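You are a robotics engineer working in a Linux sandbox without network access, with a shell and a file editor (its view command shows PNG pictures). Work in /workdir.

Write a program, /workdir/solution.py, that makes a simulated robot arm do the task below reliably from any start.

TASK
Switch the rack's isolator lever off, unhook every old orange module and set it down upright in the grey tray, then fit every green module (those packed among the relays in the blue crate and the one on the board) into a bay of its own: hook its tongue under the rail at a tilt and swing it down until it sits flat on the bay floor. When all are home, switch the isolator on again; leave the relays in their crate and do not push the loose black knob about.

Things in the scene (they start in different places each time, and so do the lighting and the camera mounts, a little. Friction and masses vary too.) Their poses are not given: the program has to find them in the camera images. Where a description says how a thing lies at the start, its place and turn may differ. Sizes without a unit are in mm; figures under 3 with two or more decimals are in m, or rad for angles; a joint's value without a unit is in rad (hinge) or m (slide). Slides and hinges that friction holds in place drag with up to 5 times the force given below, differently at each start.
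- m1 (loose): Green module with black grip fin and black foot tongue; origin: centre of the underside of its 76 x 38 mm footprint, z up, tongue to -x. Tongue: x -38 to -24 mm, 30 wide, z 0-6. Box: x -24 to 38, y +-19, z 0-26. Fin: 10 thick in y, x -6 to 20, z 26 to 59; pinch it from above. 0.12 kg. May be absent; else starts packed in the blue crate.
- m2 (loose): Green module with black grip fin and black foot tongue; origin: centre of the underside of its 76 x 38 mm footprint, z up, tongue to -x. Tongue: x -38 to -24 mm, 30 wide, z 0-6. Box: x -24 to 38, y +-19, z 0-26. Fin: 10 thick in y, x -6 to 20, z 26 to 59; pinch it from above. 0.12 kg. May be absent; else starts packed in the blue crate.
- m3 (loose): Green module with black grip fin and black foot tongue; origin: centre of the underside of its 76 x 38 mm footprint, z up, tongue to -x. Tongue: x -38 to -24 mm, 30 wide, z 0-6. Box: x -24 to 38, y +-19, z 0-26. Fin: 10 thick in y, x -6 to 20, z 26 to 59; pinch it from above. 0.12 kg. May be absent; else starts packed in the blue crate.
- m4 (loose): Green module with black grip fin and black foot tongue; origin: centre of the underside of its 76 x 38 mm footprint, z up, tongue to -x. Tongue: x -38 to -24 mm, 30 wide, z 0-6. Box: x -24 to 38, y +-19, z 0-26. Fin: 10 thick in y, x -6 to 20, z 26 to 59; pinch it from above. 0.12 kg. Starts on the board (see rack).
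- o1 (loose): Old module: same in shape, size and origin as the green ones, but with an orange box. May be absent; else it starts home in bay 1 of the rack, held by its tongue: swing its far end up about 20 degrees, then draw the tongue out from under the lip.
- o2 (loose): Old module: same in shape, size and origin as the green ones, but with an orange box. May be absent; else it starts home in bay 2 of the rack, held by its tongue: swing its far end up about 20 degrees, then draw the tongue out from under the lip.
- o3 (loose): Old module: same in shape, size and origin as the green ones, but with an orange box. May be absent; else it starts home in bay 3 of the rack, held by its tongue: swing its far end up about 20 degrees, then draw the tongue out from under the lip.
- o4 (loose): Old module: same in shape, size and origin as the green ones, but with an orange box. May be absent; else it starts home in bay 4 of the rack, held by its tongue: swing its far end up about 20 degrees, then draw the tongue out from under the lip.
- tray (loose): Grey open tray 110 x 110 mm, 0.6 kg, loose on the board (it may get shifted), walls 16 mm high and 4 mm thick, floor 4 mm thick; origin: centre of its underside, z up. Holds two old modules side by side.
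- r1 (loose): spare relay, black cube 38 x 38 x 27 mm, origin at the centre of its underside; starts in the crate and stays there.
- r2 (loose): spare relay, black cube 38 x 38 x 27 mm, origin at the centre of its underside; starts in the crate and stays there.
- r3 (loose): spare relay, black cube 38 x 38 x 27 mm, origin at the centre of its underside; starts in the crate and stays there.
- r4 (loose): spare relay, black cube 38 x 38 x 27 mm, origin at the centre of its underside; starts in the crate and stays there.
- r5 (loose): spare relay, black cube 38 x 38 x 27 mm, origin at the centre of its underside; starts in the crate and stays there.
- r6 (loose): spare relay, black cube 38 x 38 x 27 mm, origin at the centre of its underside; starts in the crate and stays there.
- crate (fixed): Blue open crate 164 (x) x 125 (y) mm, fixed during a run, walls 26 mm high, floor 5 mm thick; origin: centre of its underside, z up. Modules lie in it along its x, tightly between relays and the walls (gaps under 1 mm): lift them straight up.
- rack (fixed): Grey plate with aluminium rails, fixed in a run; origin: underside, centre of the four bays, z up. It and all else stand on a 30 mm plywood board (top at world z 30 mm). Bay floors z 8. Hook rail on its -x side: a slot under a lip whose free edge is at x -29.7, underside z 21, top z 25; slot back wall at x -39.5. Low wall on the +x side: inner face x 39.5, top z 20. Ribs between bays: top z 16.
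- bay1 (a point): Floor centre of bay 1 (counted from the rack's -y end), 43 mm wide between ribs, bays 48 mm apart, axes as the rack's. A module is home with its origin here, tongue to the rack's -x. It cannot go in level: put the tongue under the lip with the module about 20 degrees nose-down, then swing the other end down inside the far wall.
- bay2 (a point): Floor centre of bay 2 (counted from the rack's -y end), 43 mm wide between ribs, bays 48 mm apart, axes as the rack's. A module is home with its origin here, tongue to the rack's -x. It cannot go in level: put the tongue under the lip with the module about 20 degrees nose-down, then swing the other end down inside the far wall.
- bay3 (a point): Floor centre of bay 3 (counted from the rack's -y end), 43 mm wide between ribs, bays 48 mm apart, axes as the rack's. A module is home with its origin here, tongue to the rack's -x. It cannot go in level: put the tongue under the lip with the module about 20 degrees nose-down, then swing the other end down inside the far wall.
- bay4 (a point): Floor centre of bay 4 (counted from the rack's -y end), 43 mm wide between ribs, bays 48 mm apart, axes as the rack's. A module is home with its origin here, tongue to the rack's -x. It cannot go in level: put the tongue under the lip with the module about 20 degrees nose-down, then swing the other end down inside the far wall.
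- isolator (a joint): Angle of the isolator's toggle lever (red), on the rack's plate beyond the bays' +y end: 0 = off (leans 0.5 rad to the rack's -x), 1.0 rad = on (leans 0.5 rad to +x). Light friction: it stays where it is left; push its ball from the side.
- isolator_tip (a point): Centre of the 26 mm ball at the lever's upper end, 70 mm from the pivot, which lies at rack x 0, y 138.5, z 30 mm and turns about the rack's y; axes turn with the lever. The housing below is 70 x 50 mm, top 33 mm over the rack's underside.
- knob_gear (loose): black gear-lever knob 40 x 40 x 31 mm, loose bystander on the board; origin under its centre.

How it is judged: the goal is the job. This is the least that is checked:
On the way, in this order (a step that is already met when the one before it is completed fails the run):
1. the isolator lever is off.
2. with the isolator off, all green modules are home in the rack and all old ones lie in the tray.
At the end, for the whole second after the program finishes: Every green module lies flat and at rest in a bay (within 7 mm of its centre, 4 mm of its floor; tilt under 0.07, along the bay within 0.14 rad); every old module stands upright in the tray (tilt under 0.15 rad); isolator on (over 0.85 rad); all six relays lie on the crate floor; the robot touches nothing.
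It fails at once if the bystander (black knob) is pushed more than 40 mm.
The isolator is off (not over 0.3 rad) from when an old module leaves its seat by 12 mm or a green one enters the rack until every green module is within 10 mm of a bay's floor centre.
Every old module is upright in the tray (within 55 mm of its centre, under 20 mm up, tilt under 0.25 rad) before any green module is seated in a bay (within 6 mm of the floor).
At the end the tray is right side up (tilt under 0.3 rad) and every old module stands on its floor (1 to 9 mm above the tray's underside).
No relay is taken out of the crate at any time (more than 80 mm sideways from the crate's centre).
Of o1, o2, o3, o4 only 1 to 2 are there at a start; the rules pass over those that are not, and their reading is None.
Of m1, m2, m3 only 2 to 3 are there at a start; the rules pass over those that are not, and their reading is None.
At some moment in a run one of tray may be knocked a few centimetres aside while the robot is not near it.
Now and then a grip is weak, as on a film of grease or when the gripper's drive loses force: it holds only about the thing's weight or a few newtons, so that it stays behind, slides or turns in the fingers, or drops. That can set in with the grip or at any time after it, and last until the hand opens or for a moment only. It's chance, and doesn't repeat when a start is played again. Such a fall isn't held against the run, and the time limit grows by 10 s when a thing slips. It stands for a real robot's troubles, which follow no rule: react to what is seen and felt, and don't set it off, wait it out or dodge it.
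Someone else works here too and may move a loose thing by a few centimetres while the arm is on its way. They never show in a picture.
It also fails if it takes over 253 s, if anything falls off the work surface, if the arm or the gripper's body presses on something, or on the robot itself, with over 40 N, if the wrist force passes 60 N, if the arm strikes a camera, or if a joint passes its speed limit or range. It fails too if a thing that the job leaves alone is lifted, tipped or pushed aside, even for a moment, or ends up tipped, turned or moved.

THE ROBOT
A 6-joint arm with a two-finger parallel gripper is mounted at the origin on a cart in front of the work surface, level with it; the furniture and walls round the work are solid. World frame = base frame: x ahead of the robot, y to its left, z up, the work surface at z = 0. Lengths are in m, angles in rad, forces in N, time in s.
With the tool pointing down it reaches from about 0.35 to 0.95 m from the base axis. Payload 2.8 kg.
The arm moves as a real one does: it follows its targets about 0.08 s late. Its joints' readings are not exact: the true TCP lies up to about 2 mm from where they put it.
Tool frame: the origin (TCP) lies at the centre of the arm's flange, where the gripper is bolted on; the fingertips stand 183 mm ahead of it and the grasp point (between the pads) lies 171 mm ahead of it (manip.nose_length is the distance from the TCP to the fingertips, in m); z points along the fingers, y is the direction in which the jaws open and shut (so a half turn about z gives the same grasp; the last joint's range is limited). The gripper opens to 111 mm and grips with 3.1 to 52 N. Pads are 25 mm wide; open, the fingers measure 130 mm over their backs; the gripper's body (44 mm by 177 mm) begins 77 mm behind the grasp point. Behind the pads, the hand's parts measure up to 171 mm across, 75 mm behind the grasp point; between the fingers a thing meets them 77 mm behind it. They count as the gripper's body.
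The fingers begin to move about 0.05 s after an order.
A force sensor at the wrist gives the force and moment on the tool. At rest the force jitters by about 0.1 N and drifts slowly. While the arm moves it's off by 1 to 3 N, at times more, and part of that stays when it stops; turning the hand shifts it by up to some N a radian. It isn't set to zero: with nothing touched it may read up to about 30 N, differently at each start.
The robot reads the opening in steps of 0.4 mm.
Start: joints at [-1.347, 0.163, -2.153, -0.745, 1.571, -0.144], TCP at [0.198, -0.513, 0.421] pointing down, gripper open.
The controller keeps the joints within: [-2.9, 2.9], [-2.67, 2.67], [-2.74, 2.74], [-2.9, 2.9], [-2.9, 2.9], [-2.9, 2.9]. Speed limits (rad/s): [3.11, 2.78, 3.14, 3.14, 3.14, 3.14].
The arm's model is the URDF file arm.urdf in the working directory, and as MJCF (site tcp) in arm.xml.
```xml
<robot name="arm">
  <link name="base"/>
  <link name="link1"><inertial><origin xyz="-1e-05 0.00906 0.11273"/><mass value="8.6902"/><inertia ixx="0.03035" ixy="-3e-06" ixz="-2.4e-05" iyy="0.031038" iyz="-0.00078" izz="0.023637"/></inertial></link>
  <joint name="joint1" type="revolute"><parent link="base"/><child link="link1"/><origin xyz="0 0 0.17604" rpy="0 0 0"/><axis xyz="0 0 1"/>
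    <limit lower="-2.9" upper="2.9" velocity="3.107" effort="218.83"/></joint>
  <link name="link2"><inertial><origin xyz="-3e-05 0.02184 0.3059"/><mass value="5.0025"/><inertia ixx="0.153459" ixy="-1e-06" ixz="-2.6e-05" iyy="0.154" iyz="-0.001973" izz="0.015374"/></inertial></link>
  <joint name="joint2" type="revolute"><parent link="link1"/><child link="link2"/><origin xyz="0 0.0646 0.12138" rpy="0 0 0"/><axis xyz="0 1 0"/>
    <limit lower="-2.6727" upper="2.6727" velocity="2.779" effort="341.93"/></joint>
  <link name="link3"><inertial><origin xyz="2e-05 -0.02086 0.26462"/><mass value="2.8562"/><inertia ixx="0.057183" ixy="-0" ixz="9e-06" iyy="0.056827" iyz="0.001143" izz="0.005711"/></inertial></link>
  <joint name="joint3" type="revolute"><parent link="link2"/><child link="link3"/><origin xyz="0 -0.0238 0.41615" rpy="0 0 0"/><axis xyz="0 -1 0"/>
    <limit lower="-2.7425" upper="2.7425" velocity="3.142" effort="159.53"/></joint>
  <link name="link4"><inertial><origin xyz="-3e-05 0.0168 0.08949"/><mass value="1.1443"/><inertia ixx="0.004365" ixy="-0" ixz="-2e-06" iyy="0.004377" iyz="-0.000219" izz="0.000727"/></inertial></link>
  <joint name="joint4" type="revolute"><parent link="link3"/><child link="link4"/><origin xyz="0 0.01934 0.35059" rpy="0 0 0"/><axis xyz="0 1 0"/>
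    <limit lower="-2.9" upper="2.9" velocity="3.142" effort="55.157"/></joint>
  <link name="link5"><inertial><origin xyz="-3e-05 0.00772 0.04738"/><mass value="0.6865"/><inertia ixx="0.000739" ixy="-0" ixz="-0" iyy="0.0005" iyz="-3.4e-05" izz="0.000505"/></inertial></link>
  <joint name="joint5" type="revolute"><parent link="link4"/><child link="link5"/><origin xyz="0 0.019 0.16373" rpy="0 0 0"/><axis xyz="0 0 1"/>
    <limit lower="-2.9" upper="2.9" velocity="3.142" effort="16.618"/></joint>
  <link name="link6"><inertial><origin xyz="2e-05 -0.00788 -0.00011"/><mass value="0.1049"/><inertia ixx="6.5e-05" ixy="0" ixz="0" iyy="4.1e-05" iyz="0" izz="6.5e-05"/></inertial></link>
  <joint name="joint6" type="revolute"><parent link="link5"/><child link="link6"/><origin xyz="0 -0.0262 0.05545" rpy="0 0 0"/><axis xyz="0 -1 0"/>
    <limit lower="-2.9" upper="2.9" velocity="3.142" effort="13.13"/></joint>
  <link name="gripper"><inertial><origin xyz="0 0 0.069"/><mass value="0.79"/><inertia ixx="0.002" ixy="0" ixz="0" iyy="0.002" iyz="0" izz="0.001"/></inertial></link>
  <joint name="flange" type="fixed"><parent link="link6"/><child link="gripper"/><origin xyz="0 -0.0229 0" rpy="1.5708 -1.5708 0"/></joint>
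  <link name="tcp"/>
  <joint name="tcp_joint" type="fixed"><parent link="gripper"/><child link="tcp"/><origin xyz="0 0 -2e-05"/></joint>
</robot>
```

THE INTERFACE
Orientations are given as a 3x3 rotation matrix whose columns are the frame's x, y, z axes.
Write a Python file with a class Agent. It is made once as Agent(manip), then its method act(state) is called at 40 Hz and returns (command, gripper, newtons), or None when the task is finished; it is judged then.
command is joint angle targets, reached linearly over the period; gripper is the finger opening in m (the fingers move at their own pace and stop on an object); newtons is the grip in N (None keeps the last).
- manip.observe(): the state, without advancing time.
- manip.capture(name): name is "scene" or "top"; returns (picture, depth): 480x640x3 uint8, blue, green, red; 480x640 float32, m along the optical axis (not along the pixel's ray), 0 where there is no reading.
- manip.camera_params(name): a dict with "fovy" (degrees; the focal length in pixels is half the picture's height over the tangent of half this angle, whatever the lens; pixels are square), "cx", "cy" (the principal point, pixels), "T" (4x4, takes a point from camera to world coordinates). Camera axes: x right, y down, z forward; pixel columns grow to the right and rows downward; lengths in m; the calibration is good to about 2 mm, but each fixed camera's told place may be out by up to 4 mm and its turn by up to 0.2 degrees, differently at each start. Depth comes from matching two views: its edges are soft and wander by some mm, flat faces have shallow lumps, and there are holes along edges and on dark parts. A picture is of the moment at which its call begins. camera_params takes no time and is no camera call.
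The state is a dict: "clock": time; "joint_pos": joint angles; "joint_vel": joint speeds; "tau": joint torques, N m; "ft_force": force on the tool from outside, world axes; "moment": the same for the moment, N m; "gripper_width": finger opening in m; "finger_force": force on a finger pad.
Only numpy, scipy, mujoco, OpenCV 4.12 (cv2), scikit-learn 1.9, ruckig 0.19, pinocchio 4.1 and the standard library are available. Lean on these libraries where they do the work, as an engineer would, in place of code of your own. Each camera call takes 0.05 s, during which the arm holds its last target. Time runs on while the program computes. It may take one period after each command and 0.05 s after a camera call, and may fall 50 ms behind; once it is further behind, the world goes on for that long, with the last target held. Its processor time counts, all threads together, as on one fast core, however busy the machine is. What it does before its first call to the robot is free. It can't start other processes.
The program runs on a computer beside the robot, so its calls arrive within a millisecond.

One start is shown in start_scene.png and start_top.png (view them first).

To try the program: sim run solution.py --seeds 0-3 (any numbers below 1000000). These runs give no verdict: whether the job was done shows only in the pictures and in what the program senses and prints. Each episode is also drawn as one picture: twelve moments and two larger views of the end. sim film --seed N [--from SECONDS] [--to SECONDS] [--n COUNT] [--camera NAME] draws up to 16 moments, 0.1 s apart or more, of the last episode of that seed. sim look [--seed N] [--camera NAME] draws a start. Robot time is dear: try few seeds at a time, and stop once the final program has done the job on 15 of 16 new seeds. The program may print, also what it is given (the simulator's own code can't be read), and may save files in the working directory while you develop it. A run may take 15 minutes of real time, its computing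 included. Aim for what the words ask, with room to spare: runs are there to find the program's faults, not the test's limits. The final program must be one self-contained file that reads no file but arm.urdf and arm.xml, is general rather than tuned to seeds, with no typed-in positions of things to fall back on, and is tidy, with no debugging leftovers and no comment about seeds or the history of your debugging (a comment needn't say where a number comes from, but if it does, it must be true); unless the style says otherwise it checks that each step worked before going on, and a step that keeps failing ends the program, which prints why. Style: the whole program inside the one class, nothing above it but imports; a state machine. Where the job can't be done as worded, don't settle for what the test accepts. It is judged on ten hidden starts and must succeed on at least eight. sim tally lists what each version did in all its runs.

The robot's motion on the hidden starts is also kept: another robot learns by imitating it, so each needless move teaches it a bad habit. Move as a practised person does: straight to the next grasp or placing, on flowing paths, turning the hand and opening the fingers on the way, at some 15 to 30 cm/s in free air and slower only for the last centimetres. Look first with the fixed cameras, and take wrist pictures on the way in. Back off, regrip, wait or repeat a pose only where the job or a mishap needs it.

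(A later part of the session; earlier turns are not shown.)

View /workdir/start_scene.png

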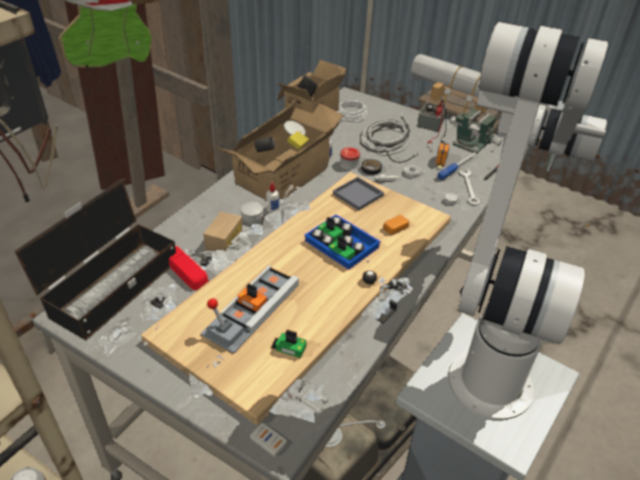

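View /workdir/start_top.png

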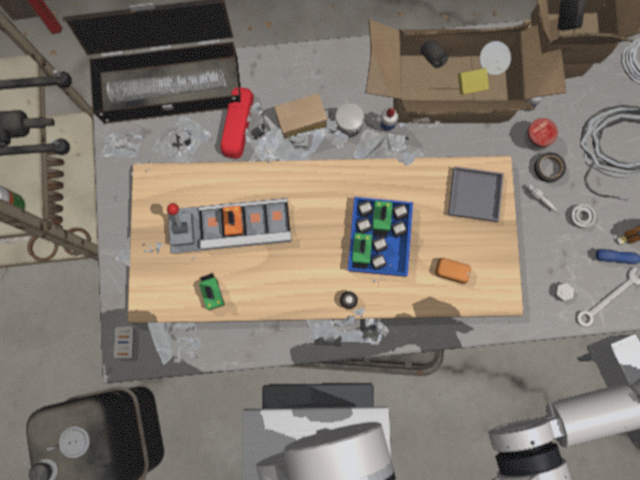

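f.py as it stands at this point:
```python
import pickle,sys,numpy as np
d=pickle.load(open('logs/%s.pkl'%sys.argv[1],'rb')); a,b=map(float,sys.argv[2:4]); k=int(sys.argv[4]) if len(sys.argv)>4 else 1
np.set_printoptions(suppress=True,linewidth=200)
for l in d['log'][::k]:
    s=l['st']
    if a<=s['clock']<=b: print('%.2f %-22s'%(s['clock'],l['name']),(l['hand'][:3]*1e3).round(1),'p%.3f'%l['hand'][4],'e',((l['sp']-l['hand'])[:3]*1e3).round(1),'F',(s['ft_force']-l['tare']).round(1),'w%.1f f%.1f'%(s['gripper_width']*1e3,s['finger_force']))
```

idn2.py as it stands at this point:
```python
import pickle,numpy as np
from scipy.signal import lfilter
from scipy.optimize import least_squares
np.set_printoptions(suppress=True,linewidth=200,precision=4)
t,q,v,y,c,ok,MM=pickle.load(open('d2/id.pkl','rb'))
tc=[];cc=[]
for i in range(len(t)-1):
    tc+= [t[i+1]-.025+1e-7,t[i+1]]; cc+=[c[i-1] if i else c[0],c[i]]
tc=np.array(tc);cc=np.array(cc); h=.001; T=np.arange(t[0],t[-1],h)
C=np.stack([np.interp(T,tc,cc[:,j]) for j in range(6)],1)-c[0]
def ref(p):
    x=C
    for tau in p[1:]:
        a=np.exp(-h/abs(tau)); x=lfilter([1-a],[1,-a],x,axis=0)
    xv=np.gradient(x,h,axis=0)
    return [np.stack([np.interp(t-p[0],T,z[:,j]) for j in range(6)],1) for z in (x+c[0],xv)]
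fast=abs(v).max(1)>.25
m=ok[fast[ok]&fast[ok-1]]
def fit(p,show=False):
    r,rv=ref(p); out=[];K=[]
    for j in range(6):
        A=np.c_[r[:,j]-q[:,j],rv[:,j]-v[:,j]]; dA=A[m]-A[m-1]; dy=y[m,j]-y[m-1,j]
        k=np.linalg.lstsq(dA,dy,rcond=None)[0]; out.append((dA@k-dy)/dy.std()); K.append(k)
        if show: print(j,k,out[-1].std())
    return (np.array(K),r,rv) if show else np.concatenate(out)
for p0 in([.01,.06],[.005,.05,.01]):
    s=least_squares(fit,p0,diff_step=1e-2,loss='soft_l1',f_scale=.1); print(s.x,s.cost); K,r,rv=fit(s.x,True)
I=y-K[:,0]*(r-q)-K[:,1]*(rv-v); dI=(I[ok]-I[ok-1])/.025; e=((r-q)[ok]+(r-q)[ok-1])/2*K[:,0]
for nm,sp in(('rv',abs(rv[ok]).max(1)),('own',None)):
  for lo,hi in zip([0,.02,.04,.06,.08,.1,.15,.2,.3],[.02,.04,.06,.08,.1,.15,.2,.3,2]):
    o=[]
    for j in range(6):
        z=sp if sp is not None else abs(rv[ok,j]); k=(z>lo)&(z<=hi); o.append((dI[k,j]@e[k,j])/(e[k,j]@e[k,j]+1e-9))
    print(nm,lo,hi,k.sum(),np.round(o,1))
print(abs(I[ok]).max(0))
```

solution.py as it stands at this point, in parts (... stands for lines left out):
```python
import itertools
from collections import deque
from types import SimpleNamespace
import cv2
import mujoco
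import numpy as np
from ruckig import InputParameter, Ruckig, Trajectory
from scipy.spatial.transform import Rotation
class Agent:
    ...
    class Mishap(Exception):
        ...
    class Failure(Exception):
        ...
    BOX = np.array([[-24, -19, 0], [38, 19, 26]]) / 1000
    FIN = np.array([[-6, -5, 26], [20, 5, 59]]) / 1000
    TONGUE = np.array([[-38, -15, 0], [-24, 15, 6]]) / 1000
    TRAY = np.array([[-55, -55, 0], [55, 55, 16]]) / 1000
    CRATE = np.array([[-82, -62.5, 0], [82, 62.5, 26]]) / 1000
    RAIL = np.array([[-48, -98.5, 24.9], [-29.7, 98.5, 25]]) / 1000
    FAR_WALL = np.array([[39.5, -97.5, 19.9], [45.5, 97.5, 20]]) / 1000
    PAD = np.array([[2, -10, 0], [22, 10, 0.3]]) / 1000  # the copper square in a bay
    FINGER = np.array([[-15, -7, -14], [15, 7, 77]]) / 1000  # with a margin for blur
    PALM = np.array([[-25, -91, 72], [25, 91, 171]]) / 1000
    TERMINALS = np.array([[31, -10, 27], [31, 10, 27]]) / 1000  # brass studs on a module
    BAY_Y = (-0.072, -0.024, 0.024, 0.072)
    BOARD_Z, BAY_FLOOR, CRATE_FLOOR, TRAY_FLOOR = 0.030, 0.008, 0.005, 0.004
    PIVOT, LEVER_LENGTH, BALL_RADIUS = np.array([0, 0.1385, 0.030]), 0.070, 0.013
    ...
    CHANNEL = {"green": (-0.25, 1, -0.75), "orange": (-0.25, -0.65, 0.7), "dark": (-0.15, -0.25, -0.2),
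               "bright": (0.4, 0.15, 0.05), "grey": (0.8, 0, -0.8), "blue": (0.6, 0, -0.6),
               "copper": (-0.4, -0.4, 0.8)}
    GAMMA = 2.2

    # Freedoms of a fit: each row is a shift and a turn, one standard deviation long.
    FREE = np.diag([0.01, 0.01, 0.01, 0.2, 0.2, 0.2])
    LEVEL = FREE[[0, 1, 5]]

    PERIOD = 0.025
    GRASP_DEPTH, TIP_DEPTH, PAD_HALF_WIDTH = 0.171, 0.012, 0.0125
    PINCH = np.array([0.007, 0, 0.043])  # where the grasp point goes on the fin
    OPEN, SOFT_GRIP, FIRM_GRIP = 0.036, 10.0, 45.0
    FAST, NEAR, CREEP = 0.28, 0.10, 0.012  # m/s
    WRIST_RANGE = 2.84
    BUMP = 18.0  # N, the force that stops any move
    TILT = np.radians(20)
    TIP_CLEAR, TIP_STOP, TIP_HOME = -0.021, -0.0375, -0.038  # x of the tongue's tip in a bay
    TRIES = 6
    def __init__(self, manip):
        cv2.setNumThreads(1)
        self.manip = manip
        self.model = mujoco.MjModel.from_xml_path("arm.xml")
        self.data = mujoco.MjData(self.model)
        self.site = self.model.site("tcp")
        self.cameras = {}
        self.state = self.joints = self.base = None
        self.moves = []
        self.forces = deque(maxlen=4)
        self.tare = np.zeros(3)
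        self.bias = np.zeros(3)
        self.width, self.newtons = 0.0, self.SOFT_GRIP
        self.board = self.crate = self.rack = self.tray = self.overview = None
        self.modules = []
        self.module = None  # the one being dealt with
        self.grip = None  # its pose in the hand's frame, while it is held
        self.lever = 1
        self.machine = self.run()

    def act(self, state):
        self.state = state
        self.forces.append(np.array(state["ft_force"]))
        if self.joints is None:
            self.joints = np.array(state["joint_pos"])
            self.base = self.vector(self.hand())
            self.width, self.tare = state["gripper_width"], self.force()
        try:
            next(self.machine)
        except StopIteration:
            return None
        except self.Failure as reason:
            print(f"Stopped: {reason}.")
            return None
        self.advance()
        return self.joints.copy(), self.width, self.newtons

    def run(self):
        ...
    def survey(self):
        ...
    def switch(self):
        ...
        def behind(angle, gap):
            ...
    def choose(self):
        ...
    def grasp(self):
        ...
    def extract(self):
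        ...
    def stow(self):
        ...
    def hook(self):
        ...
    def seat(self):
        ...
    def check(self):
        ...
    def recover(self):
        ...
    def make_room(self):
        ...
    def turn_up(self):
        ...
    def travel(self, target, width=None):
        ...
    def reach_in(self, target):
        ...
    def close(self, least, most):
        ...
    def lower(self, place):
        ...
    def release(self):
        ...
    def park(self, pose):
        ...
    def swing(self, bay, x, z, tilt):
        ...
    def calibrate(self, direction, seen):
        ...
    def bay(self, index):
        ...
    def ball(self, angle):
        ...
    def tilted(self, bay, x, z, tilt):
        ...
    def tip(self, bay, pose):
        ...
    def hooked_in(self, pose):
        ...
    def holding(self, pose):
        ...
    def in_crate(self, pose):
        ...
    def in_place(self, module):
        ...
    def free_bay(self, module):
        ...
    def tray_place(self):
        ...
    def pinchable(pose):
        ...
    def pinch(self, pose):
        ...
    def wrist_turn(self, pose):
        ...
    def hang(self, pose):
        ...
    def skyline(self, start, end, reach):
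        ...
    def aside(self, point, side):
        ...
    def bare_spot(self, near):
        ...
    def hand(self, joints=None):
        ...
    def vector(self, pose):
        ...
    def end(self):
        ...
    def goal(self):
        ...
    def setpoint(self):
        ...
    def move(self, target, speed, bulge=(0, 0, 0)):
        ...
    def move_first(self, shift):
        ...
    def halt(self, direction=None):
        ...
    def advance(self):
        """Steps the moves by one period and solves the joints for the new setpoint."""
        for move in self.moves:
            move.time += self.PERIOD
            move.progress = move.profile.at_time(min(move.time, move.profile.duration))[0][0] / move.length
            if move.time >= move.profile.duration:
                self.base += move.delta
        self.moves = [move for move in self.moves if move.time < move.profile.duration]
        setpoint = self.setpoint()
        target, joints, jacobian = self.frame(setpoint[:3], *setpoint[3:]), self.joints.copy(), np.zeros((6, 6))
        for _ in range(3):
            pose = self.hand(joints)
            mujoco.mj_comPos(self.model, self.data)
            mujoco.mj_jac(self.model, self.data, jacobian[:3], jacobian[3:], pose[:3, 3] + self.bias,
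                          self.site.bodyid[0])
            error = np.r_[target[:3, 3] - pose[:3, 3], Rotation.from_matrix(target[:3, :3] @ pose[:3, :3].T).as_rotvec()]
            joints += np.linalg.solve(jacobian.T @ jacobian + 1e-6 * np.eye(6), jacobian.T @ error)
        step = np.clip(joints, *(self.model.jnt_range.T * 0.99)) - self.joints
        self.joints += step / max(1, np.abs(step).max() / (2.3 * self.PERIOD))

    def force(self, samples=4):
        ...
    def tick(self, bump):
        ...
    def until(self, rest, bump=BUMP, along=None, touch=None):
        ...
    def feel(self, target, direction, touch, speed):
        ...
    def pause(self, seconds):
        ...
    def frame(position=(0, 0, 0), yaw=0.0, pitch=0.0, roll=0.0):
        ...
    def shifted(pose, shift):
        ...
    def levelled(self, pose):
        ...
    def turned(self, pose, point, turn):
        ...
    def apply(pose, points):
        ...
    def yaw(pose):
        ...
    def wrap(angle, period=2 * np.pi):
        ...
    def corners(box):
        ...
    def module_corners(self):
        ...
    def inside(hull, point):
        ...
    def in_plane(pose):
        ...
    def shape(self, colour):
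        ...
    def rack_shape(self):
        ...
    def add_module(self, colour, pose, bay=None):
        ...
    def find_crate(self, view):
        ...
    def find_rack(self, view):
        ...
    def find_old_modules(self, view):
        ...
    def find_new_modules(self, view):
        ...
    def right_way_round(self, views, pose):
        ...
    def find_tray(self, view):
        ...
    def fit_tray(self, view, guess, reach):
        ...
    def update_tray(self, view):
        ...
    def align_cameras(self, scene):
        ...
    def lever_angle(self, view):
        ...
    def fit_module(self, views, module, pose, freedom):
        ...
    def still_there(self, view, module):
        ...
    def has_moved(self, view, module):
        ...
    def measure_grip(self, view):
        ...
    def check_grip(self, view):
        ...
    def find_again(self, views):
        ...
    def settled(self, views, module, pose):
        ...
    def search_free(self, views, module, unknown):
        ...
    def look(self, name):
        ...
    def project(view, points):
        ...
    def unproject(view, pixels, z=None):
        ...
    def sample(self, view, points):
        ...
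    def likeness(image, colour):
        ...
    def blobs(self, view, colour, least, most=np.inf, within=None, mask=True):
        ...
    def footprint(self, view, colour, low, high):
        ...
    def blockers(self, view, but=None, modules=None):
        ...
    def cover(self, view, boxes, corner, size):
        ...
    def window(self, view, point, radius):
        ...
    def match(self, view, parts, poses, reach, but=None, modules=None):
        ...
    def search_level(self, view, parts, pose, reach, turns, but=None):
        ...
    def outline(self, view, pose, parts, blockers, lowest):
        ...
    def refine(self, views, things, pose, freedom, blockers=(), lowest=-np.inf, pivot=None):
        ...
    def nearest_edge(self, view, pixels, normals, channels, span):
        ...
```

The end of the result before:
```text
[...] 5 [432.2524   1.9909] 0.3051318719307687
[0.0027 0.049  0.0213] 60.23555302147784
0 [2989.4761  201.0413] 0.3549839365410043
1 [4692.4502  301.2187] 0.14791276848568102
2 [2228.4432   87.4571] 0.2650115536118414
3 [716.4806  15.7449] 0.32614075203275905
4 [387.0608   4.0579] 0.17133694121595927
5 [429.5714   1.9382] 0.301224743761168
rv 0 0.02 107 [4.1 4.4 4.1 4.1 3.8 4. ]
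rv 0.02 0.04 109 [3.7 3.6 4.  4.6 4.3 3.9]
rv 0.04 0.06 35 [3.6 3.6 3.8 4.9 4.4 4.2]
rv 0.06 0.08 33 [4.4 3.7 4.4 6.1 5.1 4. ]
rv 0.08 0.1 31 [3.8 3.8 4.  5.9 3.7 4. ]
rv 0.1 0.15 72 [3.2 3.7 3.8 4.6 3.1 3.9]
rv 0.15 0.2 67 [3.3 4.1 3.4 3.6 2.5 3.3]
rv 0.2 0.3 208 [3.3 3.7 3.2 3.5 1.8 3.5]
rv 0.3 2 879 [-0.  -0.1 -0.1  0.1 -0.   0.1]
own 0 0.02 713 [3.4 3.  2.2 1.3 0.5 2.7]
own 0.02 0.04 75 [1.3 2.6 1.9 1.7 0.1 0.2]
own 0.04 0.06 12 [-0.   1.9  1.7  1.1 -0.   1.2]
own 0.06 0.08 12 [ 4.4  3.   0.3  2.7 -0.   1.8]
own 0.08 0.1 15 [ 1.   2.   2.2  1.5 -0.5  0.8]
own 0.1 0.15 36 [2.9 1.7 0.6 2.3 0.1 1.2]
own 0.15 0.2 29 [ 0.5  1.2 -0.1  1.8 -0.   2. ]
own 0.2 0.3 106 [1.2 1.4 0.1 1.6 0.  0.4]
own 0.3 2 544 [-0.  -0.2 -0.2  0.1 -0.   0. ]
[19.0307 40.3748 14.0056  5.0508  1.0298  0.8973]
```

```bash
cd /workdir; python - <<'E'
s=open('idn2.py').read()
s=s[:s.index('fast=')].replace("for z in (x+c[0],xv)]","for z in (x+c[0],xv,np.gradient(xv,h,axis=0))]")
s+='''
fast=abs(v).max(1)>.35
m=ok[fast[ok]&fast[ok-1]]
def fit(p,show=False):
    r,rv,ra=ref(p); out=[];K=[]
    for j in range(6):
        A=np.c_[r[:,j]-q[:,j],rv[:,j],-v[:,j],ra[:,j]]; dA=A[m]-A[m-1]; dy=y[m,j]-y[m-1,j]; w=np.ones(len(m))
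        for it in range(8):
            k=np.linalg.lstsq(dA*w[:,None],dy*w,rcond=None)[0]; e=dA@k-dy; w=1/np.sqrt(1+(e/np.median(abs(e))/2)**2)
        out.append(e/dy.std()); K.append(k)
        if show: print(j,k,out[-1].std(),np.median(abs(out[-1])))
    return np.concatenate(out)
for p0 in([.01,.06],[.06,.005],[.005,.05,.01]):
    s=least_squares(fit,p0,diff_step=1e-2,loss='cauchy',f_scale=.03); print(s.x,s.cost); e=fit(s.x,True)
e=e.reshape(6,-1); print(t[m][abs(e[0])>.5])
'''
open('idn3.py','w').write(s)
E
python idn3.py
```

```text
[0.0484 0.0446] 4.676526272461611
0 [1449.0991  131.3728   97.1009    5.466 ] 0.328473874091444 0.08214992567672239
1 [4528.0899  391.3915  303.8335    8.4139] 0.07903280144504132 0.034766162158740135
2 [2270.8509  146.446   102.3555    2.8053] 0.25017104353875186 0.06257185904823387
3 [807.1756  32.6739  16.4241   0.6613] 0.5074982174478656 0.07836505541024223
4 [402.1948  13.1399   4.8587   0.2795] 0.23056893321570626 0.09142564563548129
5 [405.0398  10.981    2.5944   0.2381] 0.23732509477604433 0.15322465896136953
[0.0731 0.0279] 5.2876427694512484
0 [339.7337  50.7698  34.3868   5.3421] 0.4148571880354691 0.063424835828637
1 [3829.2843  346.7315  250.5211   12.3077] 0.15805258452242196 0.049037697179516594
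2 [2276.5126  161.7022  101.7336    4.161 ] 0.3133263619141721 0.0821796103564693
3 [754.4584  32.6474  11.4438   0.9754] 0.8136194311020817 0.09328165053592302
4 [403.3421  16.1347   4.8749   0.491 ] 0.2860501312005643 0.09265712445894286
5 [394.1407  13.8238   2.5147   0.4223] 0.3017728633077192 0.18183440866126047
[0.0218 0.0352 0.0355] 4.511828489081862
0 [710.1523  87.5619  65.5219   7.205 ] 0.35571159421328297 0.058689911465514305
1 [4576.3677  397.0173  310.6009    8.8248] 0.07037035543347285 0.03317206291674584
2 [2269.8472  145.0079  102.4672    2.7673] 0.16102315039354476 0.061513252882486665
3 [796.9995  33.2869  17.9195   0.5985] 0.27008829194913847 0.07803581831313247
4 [402.1793  12.7879   4.8581   0.2294] 0.19126778941847306 0.09026351918896615
5 [405.1586  10.6433   2.6145   0.1796] 0.23247099873508845 0.1520676501365009
[ 9.0667 10.4167 10.4417 10.4667 10.4917 10.5167 10.6917 12.4917 14.3417 14.5917 16.6417 16.6667 16.6917 20.3417 20.3667 20.9417 20.9667 20.9917 24.95   24.975  25.     27.025  37.5583 37.5833
 38.4333 41.6333 43.2833 44.7583 44.7833 44.8083 45.6583 50.1333 51.8333 51.8583 53.1833 53.2083 53.2333 54.0833 57.225  57.25   58.9    58.925  60.275  60.3    60.325  64.4667 66.1417 66.1667]
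```

```bash
cd /workdir; python - <<'E'
s=open('idn3.py').read()
s=s[:s.index('fast=')]
s+='''
sp=abs(v).max(1)
m=ok[(sp[ok]<.2)&(sp[ok-1]<.2)]
def fit(p,show=False):
    r,rv,ra=ref(p); out=[];K=[]
    for j in range(6):
        A=np.c_[r[:,j]-q[:,j],rv[:,j],-v[:,j]]; dA=A[m]-A[m-1]; dA=np.c_[dA,(A[m,0]+A[m-1,0])/2*.025]; dy=y[m,j]-y[m-1,j]; w=np.ones(len(m))
        for it in range(8):
            k=np.linalg.lstsq(dA*w[:,None],dy*w,rcond=None)[0]; e=dA@k-dy; w=1/np.sqrt(1+(e/np.median(abs(e))/4)**2)
        out.append(e/dy.std()); K.append(k)
        if show: print(j,k,out[-1].std(),np.median(abs(out[-1])))
    return np.concatenate(out)
for p0 in([.01,.06],[.06,.005],[.005,.05,.01]):
    s=least_squares(fit,p0,diff_step=1e-2,loss='cauchy',f_scale=.1); print(s.x,s.cost); e=fit(s.x,True)
e=e.reshape(6,-1); print(t[m][abs(e[0])>.5])
'''
open('idn4.py','w').write(s)
E
python idn4.py
```

```text
[0.0164 0.0535] 12.194135828196748
0 [ 2880.3275   148.7493   172.7663 10480.8638] 0.3718976820154583 0.18069888665008288
1 [ 4810.4061   300.0809   307.532  18122.4387] 0.10071902035748975 0.04719248313015702
2 [2280.5965   89.5151   95.3548 8707.7996] 0.15122641409862955 0.053363943553362894
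3 [ 807.021    16.382    18.546  3075.3654] 0.1215574858907659 0.041137348746784944
4 [ 407.1343    3.4749    4.5755 1635.6914] 0.38016852112297544 0.16623478566917888
5 [ 401.1651    1.4255    2.472  1615.6747] 0.1977591846576746 0.14217346927488805
[0.0721 0.0001] 16.01679351074281
0 [ 2920.948     74.5443   111.429  11148.2293] 0.5417412457150168 0.16059535180422788
1 [ 4977.3789   349.3966   348.4142 19240.5583] 0.9163626629624512 0.0824507592140545
2 [2141.63    112.6815  100.2174 8581.3858] 0.7607504575378913 0.0733333770154602
3 [ 802.8146   22.4378   20.1024 4377.6292] 0.5174661607830597 0.08874575626696202
4 [ 378.7804    5.1387    4.3758 1816.4354] 0.4362387582520721 0.1737999141135092
5 [ 379.6321    5.3812    2.5812 1641.69  ] 0.3399153565295109 0.167388953667378
[0.0057 0.0504 0.0148] 12.052969819131855
0 [ 2889.8953   148.5948   171.8142 10547.951 ] 0.37448654925522823 0.18117400662322589
1 [ 4852.9819   306.8999   311.5083 18164.9542] 0.09593866355401894 0.0463548563229125
2 [2263.1411   94.4435   96.2242 8756.7436] 0.15008328104131566 0.05316258421190495
3 [ 805.5067   16.9268   18.5841 3139.7815] 0.11374307925313076 0.04035745502213252
4 [ 407.3282    3.6479    4.5567 1650.6688] 0.3797311914563129 0.16635834929622437
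5 [ 401.6032    1.8123    2.4921 1624.382 ] 0.1950801473852798 0.1467456559406826
[ 9.9167  9.9417 13.0917 13.3667 13.3917 13.7167 16.1167 16.1417 18.5667 19.2917 19.3667 19.3917 19.4417 20.1167 20.2167 20.2417 20.4417 20.4667 20.4917 20.5667 20.6167 20.6417 21.2417 21.2667
 21.2917 26.3    26.4    29.85   29.875  30.225  36.8083 36.8333 36.8583 37.8833 43.0583 43.8833 43.9083 43.9333 44.0583 45.1333 50.0333 51.5333 52.2333 52.4333 52.4583 52.4833 52.8083 53.5583
 59.575  59.95   60.075  60.75   65.9167 66.8167]
```

```bash
cd /workdir; python - <<'E'
s=open('solution.py').read()
s=s.replace('''    PERIOD = 0.025
''','''    # The joints' servos and friction, fitted to logged targets, angles and torques.
    STIFFNESS = np.array([2900, 4800, 2280, 800, 400, 400])
    DAMPING = np.array([160, 305, 92, 17, 4, 2])
    DRY_FRICTION = np.array([14.5, 24, 11, 4.5, 1.0, 0.7])
    VISCOUS_FRICTION = np.array([14, 22, 5.5, 2, 0.2, 0.2])
    SERVO_DELAY, SERVO_LAG = 0.016, 0.054

    PERIOD = 0.025
''')
s=s.replace('''        self.moves = []
        self.forces''','''        self.speeds = np.zeros(6)
        self.sent = deque(maxlen=20)  # (time, joints sent and joints meant)
        self.moves = []
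        self.forces''')
s=s.replace('''        self.advance()
        return self.joints.copy(), self.width, self.newtons
''','''        return self.drive(self.advance()), self.width, self.newtons
''')
s=s.replace('''        self.joints += step / max(1, np.abs(step).max() / (2.3 * self.PERIOD))
''','''        return self.joints + step / max(1, np.abs(step).max() / (2.3 * self.PERIOD))

    def servo_reference(self):
        """Where the servos' delayed and smoothed targets are now, and their speeds: as sent and as meant."""
        times, targets = (np.array(column) for column in zip(*self.sent))
        past = self.state["clock"] - self.SERVO_DELAY - np.arange(0.001, 0.4, 0.002)
        weights = np.exp((past - past[0]) / self.SERVO_LAG)
        ramps = np.clip((past[:, None] - times[1:]) / self.PERIOD, 0, 1)
        delayed = targets[0] + np.tensordot(ramps, np.diff(targets, axis=0), 1)
        reference = np.average(delayed, 0, weights)
        return reference, (delayed[0] - reference) / self.SERVO_LAG

    def drive(self, joints):
        """Leads the joint targets by what the servos need to overcome inertia and friction.

        Without this a joint sticks at each reversal, which is more than the play in a bay allows.
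        """
        if not self.sent:
            self.sent.append((self.state["clock"], (self.joints, self.joints)))
        speeds = (joints - self.joints) / self.PERIOD
        angles, rates = self.state["joint_pos"], self.state["joint_vel"]
        (sent, meant), (sent_rates, _) = self.servo_reference()
        self.data.qpos[:], self.data.qvel[:] = angles, rates
        mujoco.mj_forward(self.model, self.data)
        integral = (self.state["tau"] - self.data.qfrc_bias - self.STIFFNESS * (sent - angles)
                    - self.DAMPING * (sent_rates - rates))
        self.integral += P[0] * (integral - self.integral)
        inertial = np.zeros(6)
        mujoco.mj_mulM(self.model, self.data, inertial, (speeds - self.speeds) / self.PERIOD)
        sliding = np.clip(speeds / P[1] + (meant - angles) / P[2], -1, 1)
        torque = P[5] * inertial + P[3] * self.DRY_FRICTION * sliding + self.VISCOUS_FRICTION * speeds - P[4] * self.integral
        command = joints + np.clip(torque / self.STIFFNESS, -0.02, 0.02)
        self.joints, self.speeds = joints, speeds
        self.sent.append((self.manip.observe()["clock"], (command, joints)))
        return command
''').replace("self.speeds = np.zeros(6)","self.speeds, self.integral = np.zeros(6), np.zeros(6)").replace("\nclass Agent","P=[.6,.005,.002,.9,1,1]\nclass Agent",1)
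open('solution.py','w').write(s)
E
cat > ssim.py <<'E'
import numpy as np,mujoco,solution,sys
from solution import Agent
from collections import deque
np.set_printoptions(suppress=True,linewidth=200,precision=2)
KP=np.array([2900,4800,2280,800,400,400.]);KD=np.array([170,305,95,18,4.5,2.5])
class Sim:
    def __init__(s,q,fs,dl):
        s.M=mujoco.MjModel.from_xml_path('arm.xml'); s.M.opt.timestep=.001; s.M.dof_frictionloss[:]=Agent.DRY_FRICTION*fs; s.M.dof_damping[:]=Agent.VISCOUS_FRICTION
        s.M.dof_solimp[:,:2]=.999; s.M.dof_solref[:,0]=.004
        s.D=mujoco.MjData(s.M); s.D.qpos[:]=q; s.c=q.copy(); s.r=q.copy(); s.I=np.zeros(6); s.buf=deque([q.copy()]*dl); mujoco.mj_forward(s.M,s.D); s.tau=s.D.qfrc_bias.copy()
    def observe(s): 
        n=np.random.randn; return dict(clock=s.D.time,joint_pos=s.D.qpos+1e-5*n(6),joint_vel=s.D.qvel+1e-3*n(6),tau=s.tau+.02*n(6),ft_force=np.zeros(3),gripper_width=.01,finger_force=0)
    def step(s,c):
        for i in range(25):
            s.buf.append(s.c+(c-s.c)*(i+1)/25); x=s.buf.popleft(); rv=(x-s.r)/.054; s.r+=rv*.001
            e=s.r-s.D.qpos
            if abs(rv).max()<.3: s.I+=3.8*KP*e*.001
            s.tau=s.D.qfrc_bias+KP*e+KD*(rv-s.D.qvel)+s.I; s.D.qfrc_applied[:]=s.tau; mujoco.mj_step(s.M,s.D)
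        s.c=c.copy()
def trial(fs,dl=16,show=False):
    sim=Sim(np.array([.07,.5,-2.1,-1.1,1.57,.2]),fs,dl); a=Agent(sim); a.rack=a.frame((.59,.13,.03),-.2); a.grip=a.frame(-a.PINCH); ph=[0]
    def run():
        h=lambda *x:a.holding(a.tilted(2,*x))
        a.move(a.shifted(h(-.021,0,.08),(0,0,.07)),.28); yield from a.until(.015)
        a.move(h(-.021,.018,.35),.28); yield from a.until(.01); ph[0]=1
        a.move(h(-.021,.004,.35),.05); yield from a.until(.0015)
        a.move(h(-.021,0,.35),.012); yield from a.until(0); ph[0]=2
        a.move(h(-.0335,.0012,.35),.05); yield from a.until(.0015)
        a.move(h(-.038,.0012,.35),.012); yield from a.until(0); ph[0]=3
        a.swing(2,-.0376,.0006,0); yield from a.until(0); yield from a.pause(.4); ph[0]=4
        a.swing(2,-.0355,.0018,.35); yield from a.until(.004); a.move(h(-.021,.002,.35),.1); yield from a.until(.005); ph[0]=5
        a.move(a.shifted(a.goal(),(0,0,.07)),.28); yield from a.until(.02); a.move(a.frame((.5,-.1,.15)),.28); yield from a.until(.015); a.move(a.frame((.5,-.1,.078)),.1); yield from a.until(0); yield from a.pause(.15); ph[0]=6
        yield from a.pause(.3)
    a.machine=run(); E={}; V=[]
    while (r:=a.act(sim.observe())) is not None:
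        m=a.servo_reference()[0][1]; e=(a.tip(2,a.hand()@a.grip)-a.tip(2,a.hand(m)@a.grip))*1e3; E.setdefault(ph[0],[]).append(e); sim.step(r[0]); V.append(sim.D.qvel.copy())
    return np.array([np.abs(E[k]).max() for k in sorted(E)]), np.sqrt(np.mean(np.diff(V,2,axis=0)**2))*100
if __name__=='__main__':
  def cost(P,show=False):
    solution.P[:]=P; c=0
    for fs,dl in((1,16),(.75,20),(1.25,12)):
        e,j=trial(fs,dl); c+=e[1:5].sum()+e[6]+j
        if show: print(P,fs,e,round(j,2))
    return c
  for P in([.6,.005,.002,0,0,0],[.6,.005,.002,.9,1,1],[.6,.005,.002,.7,.7,1],[.6,.005,1,.8,1,1]): cost(P,True)
  from scipy.optimize import minimize
  r=minimize(lambda x:cost(np.exp(x)),np.log([.6,.005,.002,.8,.8,1]),method='Nelder-Mead',options=dict(maxfev=150,initial_simplex=np.log([.6,.005,.002,.8,.8,1])+np.vstack([np.zeros(6),np.diag([.4,.7,.7,.2,.2,.2])])))
  print(np.exp(r.x).tolist()); cost(np.exp(r.x),True)
E
time python ssim.py
```

```text
[0.6, 0.005, 0.002, 0, 0, 0] 1 [11.64  9.89  3.28  6.09  6.88  8.47  0.69] 1.16
[0.6, 0.005, 0.002, 0, 0, 0] 0.75 [11.3   9.89  2.94  5.1   5.11  7.65  1.05] 1.05
[0.6, 0.005, 0.002, 0, 0, 0] 1.25 [11.98  9.87  3.71  6.97  8.76  9.09  0.54] 1.24
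[0.6, 0.005, 0.002, 0.9, 1, 1] 1 [1.32 5.86 0.69 1.21 1.36 3.08 0.7 ] 0.97
[0.6, 0.005, 0.002, 0.9, 1, 1] 0.75 [2.25 5.51 1.01 1.84 1.43 3.06 0.41] 0.98
[0.6, 0.005, 0.002, 0.9, 1, 1] 1.25 [1.96 6.03 1.05 1.91 2.32 3.07 0.94] 1.01
[0.6, 0.005, 0.002, 0.7, 0.7, 1] 1 [1.39 6.16 0.72 1.48 2.34 2.21 0.78] 1.0
[0.6, 0.005, 0.002, 0.7, 0.7, 1] 0.75 [1.69 5.8  0.6  1.55 1.13 2.46 0.51] 0.98
[0.6, 0.005, 0.002, 0.7, 0.7, 1] 1.25 [2.48 6.47 1.42 2.66 3.54 2.02 0.95] 1.04
[0.6, 0.005, 1, 0.8, 1, 1] 1 [1.34 6.1  1.14 1.53 1.75 3.01 1.46] 1.01
[0.6, 0.005, 1, 0.8, 1, 1] 0.75 [1.95 5.75 0.68 1.41 1.09 3.01 0.75] 0.96
[0.6, 0.005, 1, 0.8, 1, 1] 1.25 [2.23 6.13 1.81 2.26 2.76 3.06 2.19] 1.07
[1.3751841045881588, 0.00408705353011534, 0.0011682072431273389, 1.023975140796849, 0.8021641630002979, 0.7203979400348534]
[1.38 0.   0.   1.02 0.8  0.72] 1 [1.92 3.22 0.67 0.73 1.19 1.88 0.39] 0.99
[1.38 0.   0.   1.02 0.8  0.72] 0.75 [1.14 3.32 1.24 1.66 1.38 1.98 0.43] 1.03
[1.38 0.   0.   1.02 0.8  0.72] 1.25 [2.8  3.78 0.54 1.25 1.43 1.66 0.48] 1.01

real	2m26.473s
user	2m26.916s
sys	0m0.131s
```

```bash
cd /workdir; python f.py 269854 26.2 28.4 2;  python f.py 269854 15.9 16.9 2; python - <<'E'
import pickle
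L=pickle.load(open('/workdir/logs/269854.pkl','rb'))['log']
print([(round(l['st']['clock'],1),l['name'],round(l['cpu'],2)) for l in L if l['cpu']>.04])
import numpy as np; print(np.median([l['cpu'] for l in L]))
E
```

```text
26.20 grasp/close            [468.9 -71.5  77.4] p0.002 e [0.3 0.8 0.6] F [-0.1 -0.1 -0.9] w31.0 f0.0
26.25 grasp/close            [469.  -71.6  77.4] p0.002 e [0.2 0.8 0.6] F [0.1 0.1 0. ] w25.6 f0.0
26.30 grasp/close            [469.2 -71.5  77.6] p0.001 e [0.1 0.7 0.4] F [ 0.4  0.2 -0.4] w19.9 f0.0
26.35 grasp/close            [469.3 -71.2  77.6] p0.001 e [0.  0.4 0.4] F [ 0.4  0.  -0.2] w13.7 f0.0
26.40 grasp/close            [469.3 -70.9  77.6] p0.001 e [0.  0.2 0.4] F [ 0.3 -0.7  0.5] w9.7 f45.0
26.45 hook/travel            [469.3 -70.8  77.6] p0.001 e [0.  0.1 0.4] F [ 0.1 -0.4  0.3] w9.7 f45.0
26.55 hook/travel            [469.2 -70.7  77.6] p0.001 e [ 0.  -0.   0.9] F [ 0.3 -0.6  0.3] w9.7 f45.0
26.60 hook/travel            [469.2 -70.7  77.6] p0.001 e [ 0.  -0.   2.7] F [ 0.3 -0.6  0.7] w9.7 f45.0
26.65 hook/travel            [469.3 -70.7  77.9] p0.000 e [ 0.  -0.   6.3] F [ 0.1  0.3 -1.8] w9.7 f45.0
26.70 hook/travel            [469.4 -70.8  79.3] p-0.001 e [-0.1  0.  11. ] F [ 0.4  0.6 -1.5] w9.7 f45.0
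26.75 hook/travel            [468.6 -70.4  81.6] p0.003 e [ 0.7 -0.4 17. ] F [10.6  0.1 -5.1] w9.7 f45.0
26.80 hook/travel            [468.3 -70.   86.9] p0.004 e [ 1.  -0.7 21.5] F [15.   1.1 -5.6] w9.7 f45.0
26.85 hook/travel            [467.4 -69.8  94.3] p0.005 e [ 1.9 -0.9 24.6] F [13.9 -3.  -8.3] w9.7 f45.0
26.90 hook/travel            [466.  -69.4 103.5] p0.008 e [ 3.3 -1.4 25.8] F [-1.4  0.9 -2.1] w9.7 f45.0
26.95 hook/travel            [464.6 -68.9 113.6] p0.010 e [ 5.  -1.5 25. ] F [-0.7  0.3 -1.9] w9.7 f45.0
27.00 hook/travel            [464.9 -69.  125.2] p0.007 e [ 5.8  0.  20.8] F [-1.5 -0.6 -0.4] w9.7 f45.0
27.05 hook/travel            [466.4 -68.9 136.7] p0.001 e [ 6.6  3.  14.5] F [-0.4 -0.9 -0.4] w9.7 f45.0
27.10 hook/travel            [468.6 -67.9 146.5] p-0.005 e [8.1 6.9 7.7] F [ 1.5 -0.2 -0.4] w9.7 f45.0
27.15 hook/travel            [471.7 -65.4 153.6] p-0.011 e [10.1 11.   1.7] F [ 0.3 -1.2  0.1] w9.7 f45.0
27.20 hook/travel            [475.6 -61.1 157.7] p-0.015 e [12.6 15.1 -2.2] F [-1.3 -0.9  0.3] w9.7 f45.0
27.25 hook/travel            [480.6 -54.9 159.5] p-0.019 e [15.2 18.9 -4.1] F [-0.1 -1.3 -1.7] w9.7 f45.0
27.30 hook/travel            [487.  -46.9 160.5] p-0.023 e [17.2 21.8 -5. ] F [ 0.7 -0.8 -2.3] w9.7 f45.0
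27.35 hook/travel            [494.1 -37.2 160.2] p-0.027 e [18.6 23.2 -4.7] F [-0.1  0.6 -1.7] w9.7 f45.0
27.40 hook/travel            [501.9 -26.2 159.3] p-0.029 e [19.3 23.3 -3.8] F [ 0.1  0.1 -0.6] w9.7 f45.0
27.45 hook/travel            [509.9 -14.9 158.2] p-0.032 e [19.8 23.1 -2.7] F [ 0.6  0.5 -0.3] w9.7 f45.0
27.50 hook/travel            [518.2  -3.5 157.4] p-0.036 e [20.  22.8 -2. ] F [0.7 1.6 0.3] w9.7 f45.0
27.55 hook/travel            [526.7   7.9 157.1] p-0.041 e [20.1 22.5 -1.6] F [ 0.9  1.3 -2.8] w9.7 f40.0
27.60 hook/travel            [535.4  19.3 157.2] p-0.047 e [19.9 22.3 -1.7] F [ 0.1  1.  -0.7] w9.7 f36.3
27.65 hook/travel            [544.3  30.7 157.7] p-0.054 e [19.5 21.9 -2.2] F [-0.3  0.  -0.5] w9.7 f35.8
27.70 hook/travel            [553.2  41.9 158.1] p-0.061 e [19.1 21.9 -2.7] F [ 0.3  0.6 -1.6] w9.7 f35.8
27.75 hook/travel            [561.7  52.9 158.2] p-0.067 e [18.8 21.6 -2.7] F [ 0.   0.4 -0.1] w9.7 f35.8
27.80 hook/travel            [570.1  63.9 158.2] p-0.072 e [17.8 20.2 -2.7] F [ 1.4  1.9 -1.2] w9.7 f35.8
27.85 hook/travel            [578.2  74.6 158.1] p-0.077 e [15.9 17.6 -2.7] F [-0.5  0.3 -0.9] w9.7 f35.8
27.90 hook/lower/lower       [585.4  84.3 157.9] p-0.081 e [13.4 14.1 -2.4] F [ 2.2 -0.3 -1.6] w9.7 f35.8
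28.00 hook/lower/lower       [593.9  96.8 156.3] p-0.084 e [ 8.2  6.1 -1.3] F [ 0.8  1.3 -1.5] w9.7 f35.8
28.05 hook/lower/lower       [596.5  99.7 156.1] p-0.085 e [ 7.   6.  -2.7] F [ 0.4  0.5 -1.1] w9.7 f35.8
28.10 hook/lower/lower       [599.2 102.7 155.8] p-0.089 e [ 3.8  4.4 -6.1] F [ 1.6  0.7 -1.3] w9.7 f35.8
28.15 hook/lower/lower       [602.1 105.2 155.8] p-0.103 e [ -1.    2.5 -11.7] F [ 2.   1.3 -3.8] w9.7 f35.8
28.20 hook/lower/lower       [606.  106.9 157. ] p-0.137 e [ -7.4   1.3 -19.7] F [1.7 1.  0.1] w9.7 f35.8
28.25 hook/lower/lower       [606.5 107.7 154.7] p-0.176 e [-10.6   1.1 -24.8] F [ 1.1  0.4 -0.4] w9.7 f35.8
28.30 hook/lower/lower       [604.3 108.2 149. ] p-0.216 e [-11.1   1.1 -26.1] F [ 0.4  1.4 -0. ] w9.7 f35.8
28.35 hook/lower/lower       [601.  108.6 141. ] p-0.255 e [-10.    1.1 -23.9] F [-0.1  0.2 -0.7] w9.7 f35.8
28.40 hook/lower/lower       [597.3 109.2 131.4] p-0.288 e [ -7.7   0.8 -18.4] F [-0.7 -0.9  0.5] w9.7 f35.8
15.94 grasp/close            [ 548.3 -102.1   76.8] p0.003 e [0.9 0.1 1.2] F [-0.5  0.5 -0.4] w31.0 f0.0
15.99 grasp/close            [ 548.5 -102.2   76.9] p0.002 e [0.7 0.2 1.1] F [-0.8  0.2  0.5] w25.6 f0.0
16.04 grasp/close            [ 548.6 -102.2   77. ] p0.002 e [0.5 0.2 1. ] F [-0.3 -0.1  0.4] w19.9 f0.0
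16.09 grasp/close            [ 548.7 -102.3   77. ] p0.002 e [0.5 0.2 1. ] F [-0.5  0.1  0.3] w13.7 f0.0
16.14 grasp/close            [ 548.7 -102.3   77. ] p0.002 e [0.5 0.2 1. ] F [-0.2  0.6  0.1] w9.7 f45.0
16.19 hook/travel            [ 548.6 -102.3   77. ] p0.002 e [0.5 0.2 1. ] F [-0.4  0.4  0.2] w9.7 f45.0
16.29 hook/travel            [ 548.7 -102.2   77. ] p0.002 e [0.5 0.2 1.5] F [-0.5  0.4  0.2] w9.7 f45.0
16.34 hook/travel            [ 548.7 -102.2   77. ] p0.002 e [0.5 0.2 3.2] F [-0.4  0.3  0.1] w9.7 f45.0
16.39 hook/travel            [ 548.7 -102.3   77.2] p0.002 e [0.5 0.2 7. ] F [-1.3  0.2 -1.9] w9.7 f45.0
16.44 hook/travel            [ 549.  -102.4   78.7] p-0.000 e [ 0.1  0.4 11.4] F [-3.1 -0.7 -2.3] w9.7 f45.0
16.49 hook/travel            [ 548.4 -102.2   81.2] p0.003 e [ 0.8  0.1 16.1] F [-0.6  0.1 -2.5] w9.7 f45.0
16.54 hook/travel            [ 547.7 -101.9   86. ] p0.005 e [ 1.5 -0.1 18.9] F [-0.9  0.4 -2.3] w9.7 f45.0
16.59 hook/travel            [ 547.5 -101.9   93.3] p0.005 e [ 1.7 -0.1 18.8] F [-1.1 -0.3 -2.2] w9.7 f45.0
16.64 hook/travel            [ 547.3 -101.8  101.7] p0.003 e [ 1.9  0.3 16.2] F [-0.3 -0.1 -0.8] w9.7 f45.0
16.69 hook/travel            [ 547.2 -101.4  110. ] p0.001 e [ 2.5  1.6 11.7] F [-1.8  0.6 -0.7] w9.7 f45.0
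16.74 hook/travel            [ 547.3 -100.6  117.1] p-0.001 e [3.4 4.5 6.3] F [-0.7  0.1 -0.3] w9.7 f45.0
16.79 hook/travel            [547.8 -98.9 122.3] p-0.004 e [4.4 8.7 1.6] F [-0.9 -0.7 -0.5] w9.7 f45.0
16.84 hook/travel            [549.3 -95.6 125.2] p-0.006 e [ 4.9 13.5 -1.3] F [ 0.  -0.8  0. ] w9.7 f45.0
16.89 hook/travel            [551.1 -90.1 125.9] p-0.008 e [ 5.8 18.4 -2. ] F [ 0.4 -1.5 -1.3] w9.7 f45.0
[(0.0, 'survey', 0.13), (23.0, 'grasp/travel', 1.33), (32.5, 'grasp/travel', 1.34), (39.7, 'grasp/travel', 1.38), (46.9, 'grasp/travel', 2.55), (55.3, 'grasp/travel', 1.31), (62.4, 'grasp/travel', 1.36)]
0.0
```

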